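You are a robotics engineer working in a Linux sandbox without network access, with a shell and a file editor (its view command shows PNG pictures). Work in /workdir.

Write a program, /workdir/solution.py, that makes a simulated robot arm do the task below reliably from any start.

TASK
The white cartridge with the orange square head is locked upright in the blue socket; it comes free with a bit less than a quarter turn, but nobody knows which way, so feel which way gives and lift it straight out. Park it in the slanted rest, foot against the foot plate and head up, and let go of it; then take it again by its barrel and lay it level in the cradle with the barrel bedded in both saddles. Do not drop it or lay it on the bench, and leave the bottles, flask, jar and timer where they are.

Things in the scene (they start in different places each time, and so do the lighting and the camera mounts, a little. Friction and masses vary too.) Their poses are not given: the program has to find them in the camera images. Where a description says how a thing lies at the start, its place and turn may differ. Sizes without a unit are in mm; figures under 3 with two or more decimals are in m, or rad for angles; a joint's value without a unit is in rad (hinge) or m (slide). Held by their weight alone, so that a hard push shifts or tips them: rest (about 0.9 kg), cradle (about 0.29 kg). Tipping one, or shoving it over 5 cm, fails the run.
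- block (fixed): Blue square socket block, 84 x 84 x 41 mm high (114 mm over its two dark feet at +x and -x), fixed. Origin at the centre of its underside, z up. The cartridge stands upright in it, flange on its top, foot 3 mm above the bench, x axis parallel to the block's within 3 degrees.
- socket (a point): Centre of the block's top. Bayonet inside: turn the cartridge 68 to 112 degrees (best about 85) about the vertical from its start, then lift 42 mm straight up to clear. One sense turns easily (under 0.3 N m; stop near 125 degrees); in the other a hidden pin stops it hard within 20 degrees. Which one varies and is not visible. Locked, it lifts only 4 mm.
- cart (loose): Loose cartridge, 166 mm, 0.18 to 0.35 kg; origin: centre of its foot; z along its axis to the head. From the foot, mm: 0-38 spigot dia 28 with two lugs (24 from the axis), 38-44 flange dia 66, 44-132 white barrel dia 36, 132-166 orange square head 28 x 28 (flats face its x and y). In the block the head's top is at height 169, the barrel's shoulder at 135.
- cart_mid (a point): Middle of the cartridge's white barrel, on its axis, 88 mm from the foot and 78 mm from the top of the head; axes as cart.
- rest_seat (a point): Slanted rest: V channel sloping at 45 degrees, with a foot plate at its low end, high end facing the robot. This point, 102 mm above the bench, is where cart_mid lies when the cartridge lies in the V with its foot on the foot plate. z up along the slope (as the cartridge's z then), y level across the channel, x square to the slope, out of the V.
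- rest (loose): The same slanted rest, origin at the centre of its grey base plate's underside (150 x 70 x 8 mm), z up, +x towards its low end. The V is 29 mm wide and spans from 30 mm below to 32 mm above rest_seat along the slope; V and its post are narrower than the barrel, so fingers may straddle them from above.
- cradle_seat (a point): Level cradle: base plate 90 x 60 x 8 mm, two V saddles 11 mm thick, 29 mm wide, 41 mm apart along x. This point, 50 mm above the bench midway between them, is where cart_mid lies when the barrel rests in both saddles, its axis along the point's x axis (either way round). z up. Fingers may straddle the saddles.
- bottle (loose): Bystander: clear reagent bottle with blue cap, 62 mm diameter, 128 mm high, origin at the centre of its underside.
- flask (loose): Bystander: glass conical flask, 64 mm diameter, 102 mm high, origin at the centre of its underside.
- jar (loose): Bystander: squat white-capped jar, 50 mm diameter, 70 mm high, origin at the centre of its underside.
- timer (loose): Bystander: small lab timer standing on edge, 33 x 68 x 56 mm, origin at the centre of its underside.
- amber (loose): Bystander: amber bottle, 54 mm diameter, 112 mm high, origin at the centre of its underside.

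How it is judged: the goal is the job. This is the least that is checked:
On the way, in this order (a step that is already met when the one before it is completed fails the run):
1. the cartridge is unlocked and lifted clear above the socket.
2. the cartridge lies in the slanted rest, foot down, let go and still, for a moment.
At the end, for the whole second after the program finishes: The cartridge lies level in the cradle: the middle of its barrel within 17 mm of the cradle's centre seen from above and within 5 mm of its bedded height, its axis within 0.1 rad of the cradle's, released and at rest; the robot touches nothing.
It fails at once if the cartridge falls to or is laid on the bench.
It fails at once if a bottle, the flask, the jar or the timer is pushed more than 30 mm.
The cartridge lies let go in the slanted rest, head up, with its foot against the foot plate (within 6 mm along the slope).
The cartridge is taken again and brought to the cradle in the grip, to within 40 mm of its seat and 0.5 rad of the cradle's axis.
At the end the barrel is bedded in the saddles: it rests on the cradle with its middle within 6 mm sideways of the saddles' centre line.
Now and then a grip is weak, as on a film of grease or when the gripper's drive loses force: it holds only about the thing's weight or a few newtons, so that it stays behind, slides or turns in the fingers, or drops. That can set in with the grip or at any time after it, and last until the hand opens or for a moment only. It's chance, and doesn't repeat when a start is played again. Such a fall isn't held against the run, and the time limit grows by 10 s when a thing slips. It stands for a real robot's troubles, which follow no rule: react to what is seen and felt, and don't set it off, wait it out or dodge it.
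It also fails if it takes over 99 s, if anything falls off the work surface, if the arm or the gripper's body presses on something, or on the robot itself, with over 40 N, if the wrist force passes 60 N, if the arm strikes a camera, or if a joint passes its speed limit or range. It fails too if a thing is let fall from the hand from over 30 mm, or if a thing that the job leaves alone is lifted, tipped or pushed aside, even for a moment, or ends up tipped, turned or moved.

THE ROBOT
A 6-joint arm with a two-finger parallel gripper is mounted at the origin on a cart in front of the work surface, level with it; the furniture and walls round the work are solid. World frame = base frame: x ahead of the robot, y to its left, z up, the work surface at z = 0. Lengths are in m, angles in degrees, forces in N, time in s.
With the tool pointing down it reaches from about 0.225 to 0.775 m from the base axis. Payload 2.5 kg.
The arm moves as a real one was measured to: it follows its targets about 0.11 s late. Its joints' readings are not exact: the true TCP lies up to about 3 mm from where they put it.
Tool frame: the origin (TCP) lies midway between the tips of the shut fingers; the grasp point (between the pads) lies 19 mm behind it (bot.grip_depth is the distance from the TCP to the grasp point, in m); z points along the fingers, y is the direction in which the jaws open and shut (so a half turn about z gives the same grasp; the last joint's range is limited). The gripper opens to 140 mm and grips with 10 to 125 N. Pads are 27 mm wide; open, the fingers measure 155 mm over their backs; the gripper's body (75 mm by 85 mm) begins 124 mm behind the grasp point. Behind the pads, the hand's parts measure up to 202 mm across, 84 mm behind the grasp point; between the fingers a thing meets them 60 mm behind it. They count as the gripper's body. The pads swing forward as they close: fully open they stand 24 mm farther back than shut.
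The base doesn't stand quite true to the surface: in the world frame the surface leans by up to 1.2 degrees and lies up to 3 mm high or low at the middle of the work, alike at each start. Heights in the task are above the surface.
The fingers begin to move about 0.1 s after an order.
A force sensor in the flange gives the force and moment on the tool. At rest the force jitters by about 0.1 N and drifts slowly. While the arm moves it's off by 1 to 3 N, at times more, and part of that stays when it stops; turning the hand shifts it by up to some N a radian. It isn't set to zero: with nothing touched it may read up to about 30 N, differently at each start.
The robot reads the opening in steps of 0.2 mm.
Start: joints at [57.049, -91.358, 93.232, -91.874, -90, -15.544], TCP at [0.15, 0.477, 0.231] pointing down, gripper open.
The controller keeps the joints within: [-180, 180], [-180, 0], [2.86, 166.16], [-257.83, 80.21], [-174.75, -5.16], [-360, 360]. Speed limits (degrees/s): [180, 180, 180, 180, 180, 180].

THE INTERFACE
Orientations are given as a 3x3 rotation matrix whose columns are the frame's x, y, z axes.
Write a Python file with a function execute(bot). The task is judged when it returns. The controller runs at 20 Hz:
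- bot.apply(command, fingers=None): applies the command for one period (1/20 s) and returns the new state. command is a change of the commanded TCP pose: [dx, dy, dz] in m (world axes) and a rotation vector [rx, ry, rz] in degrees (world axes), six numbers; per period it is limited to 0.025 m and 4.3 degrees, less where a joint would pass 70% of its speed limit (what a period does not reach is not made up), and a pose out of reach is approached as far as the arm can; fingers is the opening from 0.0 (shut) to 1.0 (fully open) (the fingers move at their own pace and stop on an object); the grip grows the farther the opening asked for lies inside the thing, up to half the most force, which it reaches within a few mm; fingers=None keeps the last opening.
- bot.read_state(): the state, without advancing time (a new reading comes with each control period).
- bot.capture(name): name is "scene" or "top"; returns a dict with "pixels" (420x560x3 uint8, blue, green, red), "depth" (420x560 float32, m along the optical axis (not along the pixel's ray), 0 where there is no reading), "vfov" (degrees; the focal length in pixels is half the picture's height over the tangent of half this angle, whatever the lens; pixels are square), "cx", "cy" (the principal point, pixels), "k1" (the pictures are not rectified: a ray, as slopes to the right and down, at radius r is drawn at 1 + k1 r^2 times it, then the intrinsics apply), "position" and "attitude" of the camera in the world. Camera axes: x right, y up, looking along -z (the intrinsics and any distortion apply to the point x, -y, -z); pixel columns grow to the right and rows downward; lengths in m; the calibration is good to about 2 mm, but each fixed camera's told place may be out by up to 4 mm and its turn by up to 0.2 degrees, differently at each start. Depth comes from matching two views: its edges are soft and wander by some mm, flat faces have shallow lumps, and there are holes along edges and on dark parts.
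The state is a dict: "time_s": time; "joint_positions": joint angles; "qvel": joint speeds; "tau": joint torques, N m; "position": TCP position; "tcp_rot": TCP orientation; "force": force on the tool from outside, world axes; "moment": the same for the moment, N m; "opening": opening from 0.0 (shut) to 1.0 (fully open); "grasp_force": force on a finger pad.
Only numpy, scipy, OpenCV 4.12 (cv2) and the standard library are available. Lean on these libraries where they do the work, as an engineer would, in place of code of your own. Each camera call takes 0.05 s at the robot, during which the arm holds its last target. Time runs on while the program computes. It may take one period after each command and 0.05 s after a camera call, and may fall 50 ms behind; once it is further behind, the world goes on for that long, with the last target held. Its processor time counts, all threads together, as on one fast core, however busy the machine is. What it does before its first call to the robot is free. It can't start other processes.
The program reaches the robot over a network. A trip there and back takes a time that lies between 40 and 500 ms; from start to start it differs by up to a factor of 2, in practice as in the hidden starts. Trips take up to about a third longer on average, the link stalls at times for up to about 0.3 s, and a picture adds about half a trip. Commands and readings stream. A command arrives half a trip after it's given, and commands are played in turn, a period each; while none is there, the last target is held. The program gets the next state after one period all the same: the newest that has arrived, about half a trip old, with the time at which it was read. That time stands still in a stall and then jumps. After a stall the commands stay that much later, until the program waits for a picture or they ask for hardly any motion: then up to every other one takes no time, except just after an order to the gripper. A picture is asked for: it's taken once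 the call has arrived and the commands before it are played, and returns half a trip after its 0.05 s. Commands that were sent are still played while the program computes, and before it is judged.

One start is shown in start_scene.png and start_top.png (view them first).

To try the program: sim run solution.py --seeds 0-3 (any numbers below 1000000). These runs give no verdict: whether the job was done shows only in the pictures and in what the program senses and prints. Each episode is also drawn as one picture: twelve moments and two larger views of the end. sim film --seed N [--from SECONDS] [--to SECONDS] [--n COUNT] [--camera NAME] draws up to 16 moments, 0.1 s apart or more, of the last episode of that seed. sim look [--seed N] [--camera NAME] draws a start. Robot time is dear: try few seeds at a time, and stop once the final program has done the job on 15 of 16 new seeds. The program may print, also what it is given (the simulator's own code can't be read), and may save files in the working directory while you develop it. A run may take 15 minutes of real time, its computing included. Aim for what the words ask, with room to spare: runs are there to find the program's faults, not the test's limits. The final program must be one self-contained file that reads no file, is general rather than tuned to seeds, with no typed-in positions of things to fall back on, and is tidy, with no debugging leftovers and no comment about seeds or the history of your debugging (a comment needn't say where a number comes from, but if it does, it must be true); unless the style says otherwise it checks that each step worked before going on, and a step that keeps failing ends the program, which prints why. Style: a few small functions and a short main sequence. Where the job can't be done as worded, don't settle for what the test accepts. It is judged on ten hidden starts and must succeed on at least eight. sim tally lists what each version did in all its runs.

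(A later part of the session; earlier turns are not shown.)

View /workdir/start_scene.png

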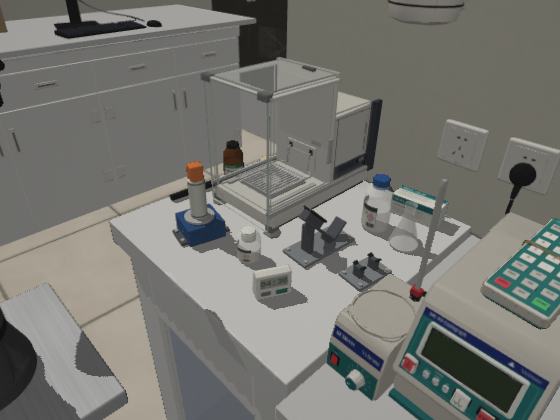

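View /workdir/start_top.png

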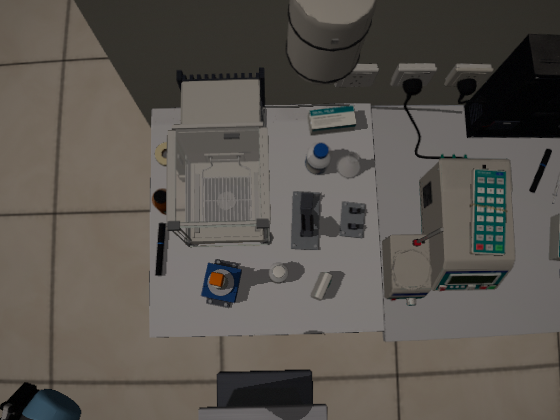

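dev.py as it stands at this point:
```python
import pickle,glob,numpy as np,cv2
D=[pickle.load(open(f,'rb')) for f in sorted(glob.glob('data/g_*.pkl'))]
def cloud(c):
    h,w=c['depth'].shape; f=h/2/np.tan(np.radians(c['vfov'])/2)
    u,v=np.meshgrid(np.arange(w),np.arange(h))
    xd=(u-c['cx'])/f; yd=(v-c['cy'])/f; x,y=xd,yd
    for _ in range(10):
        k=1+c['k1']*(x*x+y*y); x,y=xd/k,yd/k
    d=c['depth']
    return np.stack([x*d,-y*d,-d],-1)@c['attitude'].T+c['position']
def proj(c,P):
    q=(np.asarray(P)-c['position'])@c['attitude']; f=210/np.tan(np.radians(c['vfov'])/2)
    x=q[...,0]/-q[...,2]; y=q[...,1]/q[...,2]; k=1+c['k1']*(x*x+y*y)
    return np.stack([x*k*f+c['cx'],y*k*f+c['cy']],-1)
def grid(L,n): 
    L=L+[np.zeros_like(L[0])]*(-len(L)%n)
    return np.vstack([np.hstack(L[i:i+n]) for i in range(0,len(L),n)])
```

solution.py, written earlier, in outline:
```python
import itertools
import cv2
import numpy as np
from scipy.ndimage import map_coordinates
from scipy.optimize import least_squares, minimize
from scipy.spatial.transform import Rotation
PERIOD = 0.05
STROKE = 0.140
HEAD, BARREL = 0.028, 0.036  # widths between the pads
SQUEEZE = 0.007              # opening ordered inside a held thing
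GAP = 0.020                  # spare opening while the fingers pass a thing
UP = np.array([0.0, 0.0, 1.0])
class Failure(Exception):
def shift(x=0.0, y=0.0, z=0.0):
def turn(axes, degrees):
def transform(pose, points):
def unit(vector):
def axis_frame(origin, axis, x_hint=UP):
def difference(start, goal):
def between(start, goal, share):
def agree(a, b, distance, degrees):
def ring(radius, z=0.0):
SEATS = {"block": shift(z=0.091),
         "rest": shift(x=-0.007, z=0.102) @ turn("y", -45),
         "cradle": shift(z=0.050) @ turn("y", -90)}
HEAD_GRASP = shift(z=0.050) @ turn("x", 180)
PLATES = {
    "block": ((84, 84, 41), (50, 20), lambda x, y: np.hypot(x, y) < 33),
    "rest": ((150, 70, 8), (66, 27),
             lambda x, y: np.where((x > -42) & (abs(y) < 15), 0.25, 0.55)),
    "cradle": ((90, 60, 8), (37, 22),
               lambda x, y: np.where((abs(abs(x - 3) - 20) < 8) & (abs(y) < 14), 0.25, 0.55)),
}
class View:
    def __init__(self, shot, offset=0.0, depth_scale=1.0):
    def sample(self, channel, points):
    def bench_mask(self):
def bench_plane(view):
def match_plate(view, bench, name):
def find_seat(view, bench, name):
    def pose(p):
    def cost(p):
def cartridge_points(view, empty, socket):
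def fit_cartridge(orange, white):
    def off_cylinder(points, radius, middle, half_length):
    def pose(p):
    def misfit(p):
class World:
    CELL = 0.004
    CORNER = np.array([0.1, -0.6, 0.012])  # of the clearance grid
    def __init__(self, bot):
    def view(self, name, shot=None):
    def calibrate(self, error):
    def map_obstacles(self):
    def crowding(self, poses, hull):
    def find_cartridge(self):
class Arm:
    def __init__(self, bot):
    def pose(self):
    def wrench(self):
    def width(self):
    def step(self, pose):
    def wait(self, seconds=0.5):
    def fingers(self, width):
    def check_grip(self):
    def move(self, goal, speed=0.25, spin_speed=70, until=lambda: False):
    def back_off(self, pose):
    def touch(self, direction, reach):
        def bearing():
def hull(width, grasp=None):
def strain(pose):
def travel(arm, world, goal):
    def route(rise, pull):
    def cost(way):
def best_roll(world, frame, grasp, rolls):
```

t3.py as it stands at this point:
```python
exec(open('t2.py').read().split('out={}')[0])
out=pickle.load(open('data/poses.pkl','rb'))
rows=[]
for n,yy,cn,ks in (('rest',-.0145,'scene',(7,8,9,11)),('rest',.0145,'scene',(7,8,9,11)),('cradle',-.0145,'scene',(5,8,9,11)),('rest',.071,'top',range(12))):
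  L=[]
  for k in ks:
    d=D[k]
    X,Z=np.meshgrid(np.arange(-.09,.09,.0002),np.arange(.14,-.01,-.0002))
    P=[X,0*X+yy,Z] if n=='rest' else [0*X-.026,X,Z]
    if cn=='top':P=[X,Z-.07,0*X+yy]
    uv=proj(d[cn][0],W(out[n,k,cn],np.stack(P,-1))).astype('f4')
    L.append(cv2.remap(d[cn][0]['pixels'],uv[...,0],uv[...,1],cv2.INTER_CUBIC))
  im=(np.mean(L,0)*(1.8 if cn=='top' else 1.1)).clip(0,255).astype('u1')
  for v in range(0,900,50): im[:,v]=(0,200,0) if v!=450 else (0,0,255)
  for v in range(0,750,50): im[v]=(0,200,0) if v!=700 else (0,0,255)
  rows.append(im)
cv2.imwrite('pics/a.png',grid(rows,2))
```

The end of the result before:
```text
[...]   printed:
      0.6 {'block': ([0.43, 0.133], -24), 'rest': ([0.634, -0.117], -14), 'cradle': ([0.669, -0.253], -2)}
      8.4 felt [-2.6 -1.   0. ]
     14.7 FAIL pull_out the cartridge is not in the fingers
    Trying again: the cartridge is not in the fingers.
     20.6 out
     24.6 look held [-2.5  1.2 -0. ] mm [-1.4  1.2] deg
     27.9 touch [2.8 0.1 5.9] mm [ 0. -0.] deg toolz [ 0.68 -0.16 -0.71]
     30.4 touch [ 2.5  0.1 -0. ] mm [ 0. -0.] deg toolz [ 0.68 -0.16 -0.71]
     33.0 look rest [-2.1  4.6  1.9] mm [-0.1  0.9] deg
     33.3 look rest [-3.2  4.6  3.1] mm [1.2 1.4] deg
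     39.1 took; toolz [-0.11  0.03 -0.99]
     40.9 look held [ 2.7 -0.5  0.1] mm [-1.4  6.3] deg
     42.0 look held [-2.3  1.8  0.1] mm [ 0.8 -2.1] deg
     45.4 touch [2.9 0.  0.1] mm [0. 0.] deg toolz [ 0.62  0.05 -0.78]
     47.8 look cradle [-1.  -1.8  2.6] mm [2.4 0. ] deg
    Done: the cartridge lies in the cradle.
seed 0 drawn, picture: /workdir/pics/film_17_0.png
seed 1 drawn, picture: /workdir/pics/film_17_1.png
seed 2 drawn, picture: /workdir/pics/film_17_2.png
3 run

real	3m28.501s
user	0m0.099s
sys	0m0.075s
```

View /workdir/pics/film_17_1.png

```bash
cd /workdir; cat > tr.py <<'E'
import pickle,sys,numpy as np
np.set_printoptions(suppress=True,linewidth=200)
L=pickle.load(open('data/s%s.pkl'%sys.argv[1],'rb'));a,b=map(float,sys.argv[2:4]);st=int(sys.argv[4]) if len(sys.argv)>4 else 2
S=[x for x in L['s'] if a<=x[0]['time_s']<=b];s0=S[0][0]
for s,f,T in S[::st]:
    R=s['tcp_rot'];print('%.2f'%s['time_s'],(s['position']*1e3).round(1),'%.1f'%np.degrees(np.arctan2(R[1,0],R[0,0])),(s['force']-s0['force']).round(1),(s['moment']-s0['moment']).round(2),'%.1f %.1f %.1f'%(f*140,s['opening']*140,s['grasp_force']))
E
python3 tr.py 0 9.2 14.5 3; echo; python3 tr.py 2 9 15 5; echo; python3 tr.py 1 20.6 26 3
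cat > looks.py <<'E'
import sys,pickle,numpy as np,cv2
from solution import *
from dev import grid,proj
np.set_printoptions(suppress=True)
T=[]
for sd in sys.argv[1:]:
    L=pickle.load(open('data/s%s.pkl'%sd,'rb'));w=World.__new__(World);vars(w).update(L['w'])
    w.first={n:w.view(n,c) for n,c in L['c'][:2]}
    for k,n,ref,got in L['looks']:
      for cn,c in L['c'][k-2:k]:
        v=w.view(cn,c);c=dict(c,position=v.eye)
        o,wh=cartridge_points(v,w.first[cn],w.seats['block'])
        u=proj(c,ref[:3,3]).astype(int)-55
        im=cv2.resize(cv2.getRectSubPix(c['pixels'],(110,110),(u[0]+54.5,u[1]+54.5)),None,fx=3,fy=3,interpolation=cv2.INTER_CUBIC)
        for P,col in ((o,(255,0,0)),(wh,(0,160,0))):
            for p in proj(c,P): cv2.circle(im,tuple(((p-u+.5)*3).astype(int)),0,col)
        cv2.putText(im,f'{sd} {k} {n}',(0,14),0,.5,(0,0,255));T.append(im)
cv2.imwrite('pics/a.png',grid(T[:36],6))
E
python3 looks.py 2 1
```

View /workdir/pics/a.png

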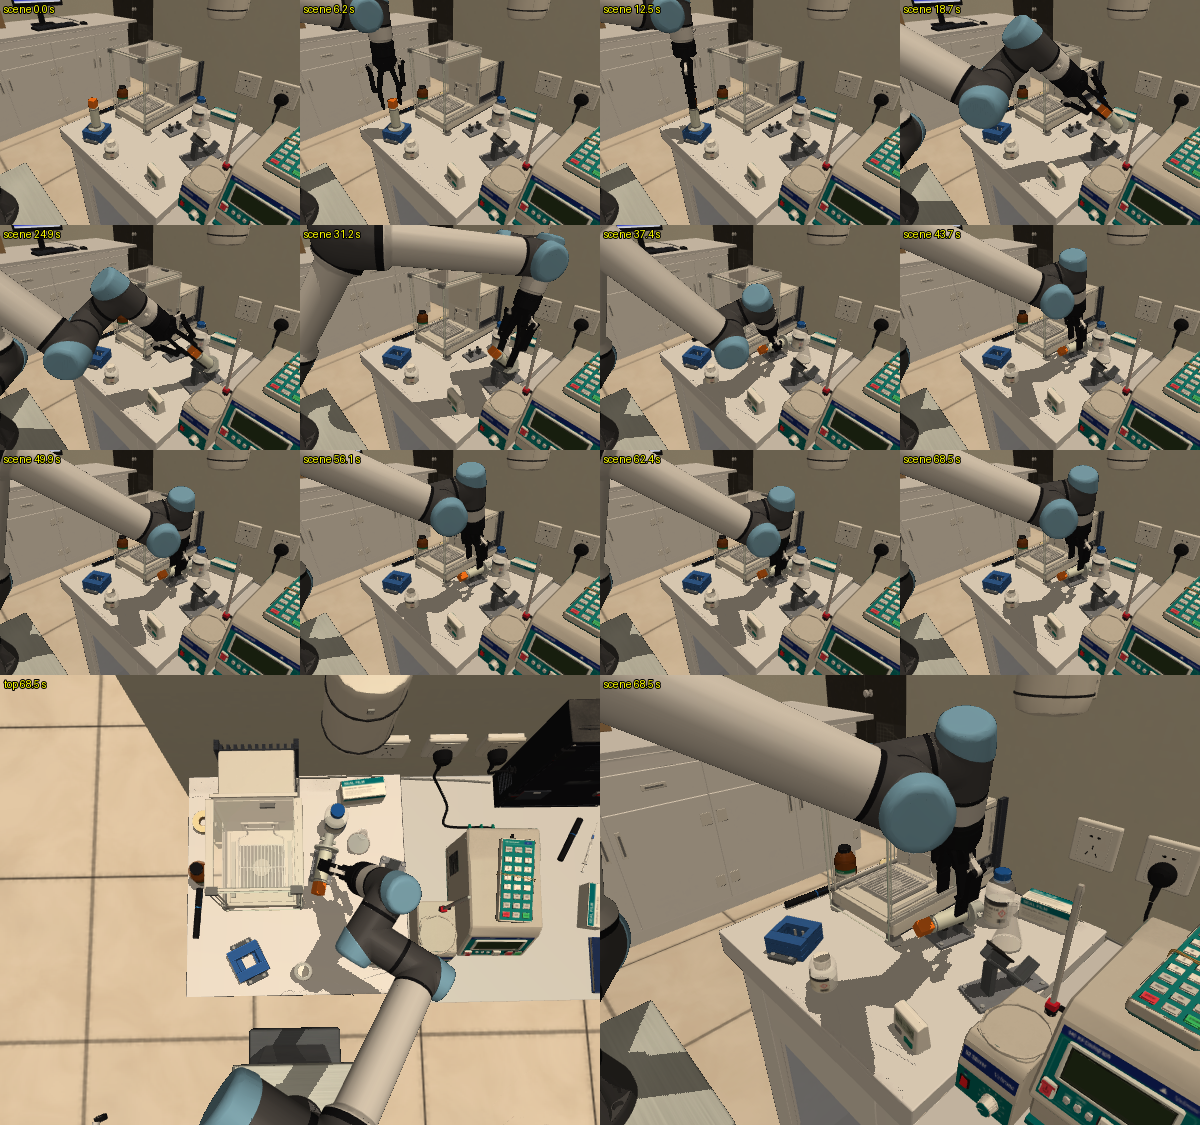

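```text
9.24 [459.9 132.2 142.6] -27.7 [0. 0. 0.] [0. 0. 0.] 58.0 57.9 0.0
9.39 [459.7 131.9 142.6] -27.7 [ 0.   0.5 -0.1] [ 0.01 -0.01  0.  ] 53.4 57.9 0.0
9.54 [459.5 131.4 142.6] -27.7 [ 0.3  0.  -0.4] [-0.01 -0.02  0.  ] 39.5 57.9 0.0
9.68 [459.4 131.2 142.6] -27.7 [-0.1 -0.3 -0.1] [-0.   -0.01 -0.  ] 25.6 48.8 0.0
9.83 [459.4 131.2 142.6] -27.7 [ 0.  -0.3  0. ] [-0.01 -0.    0.  ] 21.0 35.0 0.0
9.97 [459.6 131.2 142.9] -27.7 [-0.3 -0.2  4.6] [-0.07  0.26 -0.01] 21.0 25.7 62.0
10.13 [459.6 131.3 142.9] -27.7 [ 0.5 -0.   3.3] [ 0.03 -0.01  0.01] 21.0 25.7 61.9
10.28 [459.4 131.3 142.7] -27.7 [ 0.4 -0.2  0.8] [ 0.06 -0.06  0.  ] 21.0 27.6 12.8
10.43 [459.4 131.3 142.7] -27.7 [ 0.4 -0.3  0.5] [ 0.07 -0.06  0.01] 21.0 27.6 12.6
10.58 [459.4 131.3 142.7] -27.7 [ 0.4 -0.   0.6] [ 0.06 -0.06  0.01] 21.0 27.6 12.6
10.74 [459.4 131.2 142.6] -28.0 [ 0.4 -0.1  0.6] [ 0.01 -0.08  0.01] 21.0 27.6 12.6
10.89 [459.4 131.2 142.6] -29.9 [ 0.1 -0.4  0.8] [-0.17 -0.02  0.03] 21.0 27.6 12.6
11.03 [459.4 131.2 142.6] -32.6 [-0.1 -0.9 -0.1] [-0.19 -0.    0.03] 21.0 27.6 12.6
11.19 [459.5 131.3 142.7] -35.7 [-0.4  0.1  0.1] [ 0.24 -0.25  0.05] 21.0 27.6 12.7
11.34 [459.6 131.5 142.8] -38.7 [ 0.1  0.9 -0.1] [ 0.71 -0.57  0.08] 21.0 27.6 12.5
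11.48 [459.7 131.5 142.8] -41.6 [ 0.7  0.5 -0.3] [ 0.8  -0.7   0.27] 21.0 27.7 12.7
11.64 [459.6 131.6 142.8] -44.7 [-0.3  0.4  1.4] [ 0.96 -0.57  0.3 ] 21.0 28.7 12.6
11.78 [459.6 131.7 142.8] -47.5 [0.7 0.4 0.5] [ 1.08 -0.53  0.31] 21.0 29.7 12.6
11.93 [459.6 131.7 142.8] -50.5 [0.3 0.7 0.8] [ 1.2  -0.47  0.31] 21.0 30.9 12.6
12.07 [459.6 131.7 142.8] -53.4 [-1.   0.7  0.5] [ 1.25 -0.4   0.29] 21.0 31.7 12.6
12.23 [459.5 131.7 142.7] -54.7 [-3.  -1.   0.8] [0.69 0.14 0.14] 27.8 31.9 7.5
12.38 [459.5 131.9 142.8] -48.5 [-2.6 -0.2  0.7] [0.79 0.12 0.2 ] 37.9 29.5 12.1
12.53 [459.5 131.7 142.8] -46.9 [-1.2 -2.   0.1] [-0.05  0.08  0.01] 48.0 31.0 0.0
12.68 [459.6 131.6 142.8] -46.8 [-1.2 -2.2 -0.1] [-0.04  0.07  0.02] 48.0 41.2 0.0
12.84 [459.6 131.6 142.7] -46.8 [-1.1 -2.2  0.3] [-0.05  0.07  0.01] 48.0 48.0 0.0
12.97 [459.6 131.6 142.7] -46.8 [-1.2 -2.  -0. ] [-0.04  0.07  0.02] 48.0 48.0 0.0
13.13 [459.6 131.6 142.8] -46.8 [-1.4 -2.   0.4] [-0.04  0.07  0.02] 48.0 48.0 0.0
13.28 [459.6 131.6 142.7] -46.8 [-1.4 -2.5  0.2] [-0.04  0.07  0.01] 48.0 48.0 0.0
13.44 [459.5 131.4 142.7] -46.8 [-1.9 -1.9  0. ] [-0.03  0.07  0.02] 37.9 48.0 0.0
13.59 [459.4 131.2 142.6] -46.8 [-1.7 -2.   0.1] [-0.04  0.08  0.02] 27.8 43.8 0.0
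13.72 [459.4 131.3 142.7] -46.8 [-1.8 -2.2  0.4] [ 0.04 -0.04  0.02] 21.0 34.7 0.3
13.89 [459.9 131.4 143.1] -46.8 [-0.4 -0.5  5.3] [ 0.43 -0.33  0.06] 21.0 28.6 60.9
14.03 [459.9 131.4 143.1] -46.8 [-0.6 -0.5  5.6] [ 0.43 -0.34  0.06] 21.0 28.6 60.9
14.19 [459.9 131.4 143.1] -46.8 [-0.5 -0.9  5.5] [ 0.43 -0.34  0.06] 21.0 28.6 60.9
14.33 [459.9 131.4 143.1] -46.8 [-0.5 -0.7  5.4] [ 0.43 -0.34  0.06] 21.0 28.6 60.9
14.49 [459.9 131.4 143.1] -46.8 [-0.5 -0.6  5.4] [ 0.42 -0.34  0.06] 21.0 28.6 60.9

9.03 [428.  131.2 140.6] -24.0 [0. 0. 0.] [0. 0. 0.] 25.6 41.8 0.0
9.29 [428.2 131.2 140.9] -24.0 [-0.3  0.2  4.3] [ 0.01  0.32 -0.02] 21.0 25.9 62.1
9.54 [428.1 131.3 140.7] -24.0 [ 0.1 -0.1  0.4] [ 0.13 -0.09 -0.01] 21.0 27.4 16.5
9.78 [428.1 131.3 140.7] -24.0 [0.2 0.2 0.7] [ 0.13 -0.08 -0.01] 21.0 27.4 15.9
10.04 [428.1 131.2 140.7] -24.9 [-0.1  0.3  0.7] [-0.07 -0.11  0.  ] 21.0 27.4 15.9
10.29 [428.  131.1 140.7] -29.3 [-0.1 -0.6 -0.1] [-0.26 -0.05  0.01] 21.0 27.4 15.9
10.54 [428.  131.1 140.7] -34.2 [-0.5 -0.3  0.2] [-0.27 -0.06  0.01] 21.0 27.4 15.8
10.79 [428.  131.1 140.7] -39.2 [-0.7 -0.3  0.5] [-0.29 -0.05  0.02] 21.0 27.4 15.8
11.04 [428.  131.1 140.6] -44.2 [-0.7  0.   0.5] [-0.31 -0.05  0.03] 21.0 27.4 15.8
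11.28 [428.  131.1 140.6] -49.1 [-1.3  1.   1.7] [-0.34 -0.02  0.03] 21.0 27.4 15.8
11.54 [428.  131.1 140.6] -54.1 [-1.2  0.   0.5] [-0.35 -0.02  0.03] 21.0 27.4 15.8
11.79 [428.  131.1 140.6] -56.9 [-0.4  0.6  1.3] [-0.35  0.01  0.04] 21.0 27.4 15.8
12.04 [428.  131.1 140.6] -65.4 [-1.   0.6  0.3] [-0.36  0.01  0.05] 21.0 27.4 15.8
12.28 [428.  131.2 140.6] -76.0 [-1.3  1.   0.9] [-0.37  0.03  0.05] 21.0 27.4 15.8
12.54 [427.9 131.2 140.6] -87.3 [-1.7  1.9  0.1] [-0.36  0.05  0.07] 21.0 27.4 15.8
12.79 [427.9 131.2 140.6] -98.3 [-1.8  2.7 -0.1] [-0.36  0.05  0.07] 21.0 27.4 15.8
13.04 [427.9 131.2 140.6] -108.4 [-0.8  3.3 -0.8] [-0.36  0.02  0.05] 21.0 27.4 15.8
13.29 [427.9 131.2 141.1] -111.0 [-1.3  3.6 -0.6] [-0.29  0.03  0.06] 21.0 27.4 15.5
13.53 [427.9 131.2 144.1] -111.0 [-1.9  3.6 -1. ] [-0.26  0.02  0.07] 21.0 27.4 14.4
13.79 [427.9 131.2 147.7] -111.0 [-0.7  2.9 -1.9] [-0.26  0.    0.05] 21.0 27.4 15.6
14.04 [427.9 131.1 151.2] -111.0 [-1.3  3.7 -1.7] [-0.26  0.03  0.05] 21.0 27.2 15.6
14.29 [427.9 131.1 153.5] -111.0 [-1.   3.5 -2.1] [-0.3  -0.08  0.05] 21.0 27.2 15.6
14.54 [428.  131.  162.7] -111.0 [-2.1  3.3 -1.6] [-0.26 -0.    0.06] 21.0 27.1 15.6
14.79 [428.2 130.9 174.8] -111.0 [-1.9  2.9 -0.1] [-0.29 -0.1   0.05] 24.4 21.1 0.0

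20.62 [ 579.6 -248.   141.1] -108.6 [0. 0. 0.] [0. 0. 0.] 21.0 25.9 61.2
20.77 [ 579.1 -247.8  140.6] -108.6 [0.1 0.1 1.1] [-0.02 -0.03 -0.  ] 21.0 25.9 61.2
20.92 [ 579.1 -247.8  140.6] -108.6 [-0.2  0.2  0.7] [-0.01 -0.04  0.  ] 21.0 25.9 61.2
21.07 [ 579.1 -247.8  140.6] -108.6 [-0.   0.4  1. ] [-0.01 -0.03 -0.  ] 21.0 25.9 61.2
21.22 [ 579.  -247.8  140.5] -108.6 [0.3 0.  1.1] [-0.02 -0.05  0.  ] 21.0 25.9 61.2
21.37 [ 578.8 -247.7  140.3] -108.6 [0.3 0.4 0.7] [-0.01 -0.04 -0.01] 21.0 25.9 61.2
21.51 [ 578.4 -247.6  139.9] -108.6 [-0.2  0.5  0.6] [-0.01 -0.04 -0.  ] 21.0 25.9 61.2
21.68 [ 578.  -247.4  139.4] -108.6 [-0.   0.6  0.7] [-0.02 -0.03 -0.01] 21.0 25.9 61.2
21.82 [ 577.6 -247.3  139. ] -108.6 [0.3 1.1 0.8] [-0.01 -0.04 -0.  ] 21.0 25.9 61.2
21.97 [ 577.3 -247.2  138.8] -108.6 [1.4 0.3 1.1] [-0.24 -0.63 -0.07] 21.0 25.9 61.1
22.12 [ 577.1 -247.2  138.8] -108.6 [ 2.8 -0.2  2. ] [-0.44 -1.22 -0.11] 21.0 25.9 61.2
22.27 [ 577.  -247.1  138.7] -108.6 [1.1 0.3 2.2] [-0.22 -0.68 -0.02] 21.0 25.9 61.4
22.41 [ 577.2 -247.2  138.8] -108.6 [-0.1  0.8  1. ] [-0.13 -0.17 -0.08] 21.0 25.9 61.4
22.57 [ 577.3 -247.2  138.7] -108.6 [-0.   0.9  0.9] [-0.09 -0.18 -0.05] 21.0 25.9 61.4
22.73 [ 577.3 -247.2  138.7] -108.6 [0.4 0.8 1. ] [-0.09 -0.19 -0.04] 21.0 25.9 61.4
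22.86 [ 577.3 -247.2  138.7] -108.6 [0.1 1.  1.4] [-0.09 -0.16 -0.06] 21.0 25.9 61.4
23.02 [ 577.5 -247.3  138.4] -108.6 [-0.1  1.3  1.2] [-0.11 -0.14 -0.07] 21.0 25.9 61.4
23.18 [ 577.9 -247.5  138. ] -108.6 [-0.1  1.2  1.1] [-0.11 -0.15 -0.08] 21.0 25.9 61.4
23.32 [ 578.3 -247.6  137.6] -108.6 [-0.1  0.8  1. ] [-0.11 -0.16 -0.07] 21.0 25.9 61.4
23.48 [ 578.7 -247.7  137.2] -108.6 [0.  1.1 0.9] [-0.1  -0.17 -0.07] 21.0 25.9 61.4
23.61 [ 579.1 -247.8  136.8] -108.6 [0.  1.3 0.8] [-0.11 -0.16 -0.07] 21.0 25.9 61.4
23.77 [ 579.5 -248.   136.3] -108.6 [0.3 1.1 0.8] [-0.11 -0.16 -0.06] 21.0 25.9 61.4
23.93 [ 579.9 -248.1  135.9] -108.6 [0.2 0.9 0.6] [-0.1  -0.16 -0.06] 21.0 25.9 61.4
24.07 [ 580.3 -248.2  135.5] -108.6 [0.2 0.9 0.4] [-0.1  -0.16 -0.06] 21.0 25.9 61.4
24.22 [ 580.7 -248.4  135.1] -108.6 [-0.2  1.4  0.6] [-0.1  -0.16 -0.07] 21.0 25.9 61.4
24.38 [ 581.1 -248.5  134.6] -108.6 [-0.2  1.2  0.8] [-0.11 -0.15 -0.07] 21.0 25.9 61.4
24.52 [ 581.5 -248.6  134.2] -108.6 [0.  1.2 0.2] [-0.1  -0.15 -0.07] 21.0 25.9 61.4
24.68 [ 581.9 -248.8  133.8] -108.6 [-0.   1.2  0.4] [-0.1  -0.16 -0.06] 21.0 25.9 61.4
24.82 [ 582.3 -248.9  133.6] -108.6 [-3.5  2.6  3.9] [ 0.02 -0.05  0.01] 21.0 25.9 61.8
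24.97 [ 582.8 -249.1  133.5] -108.6 [-3.2  2.6  5.4] [-0.04 -0.37  0.02] 21.0 25.9 62.0
25.12 [ 582.1 -248.9  133.7] -108.6 [ 2.4 -0.3  0.6] [-0.44 -0.73 -0.22] 21.0 25.9 61.1
25.27 [ 582.  -248.9  133.8] -108.6 [ 2.7 -0.4  0.9] [-0.43 -0.76 -0.21] 24.4 25.9 61.1
25.42 [ 582.  -248.9  133.8] -108.6 [2.2 0.  0.6] [-0.44 -0.76 -0.2 ] 34.5 25.9 61.1
25.56 [ 582.  -248.8  133.8] -108.6 [0.2 1.9 2.6] [-0.11 -0.36 -0.03] 44.6 30.9 0.8
25.72 [ 582.  -248.8  133.8] -108.6 [0.3 1.7 2.1] [-0.18 -0.63 -0.  ] 48.0 41.2 0.0
25.88 [ 582.  -248.8  133.8] -108.6 [0.6 1.7 2.4] [-0.18 -0.62 -0.  ] 48.0 48.0 0.0
```

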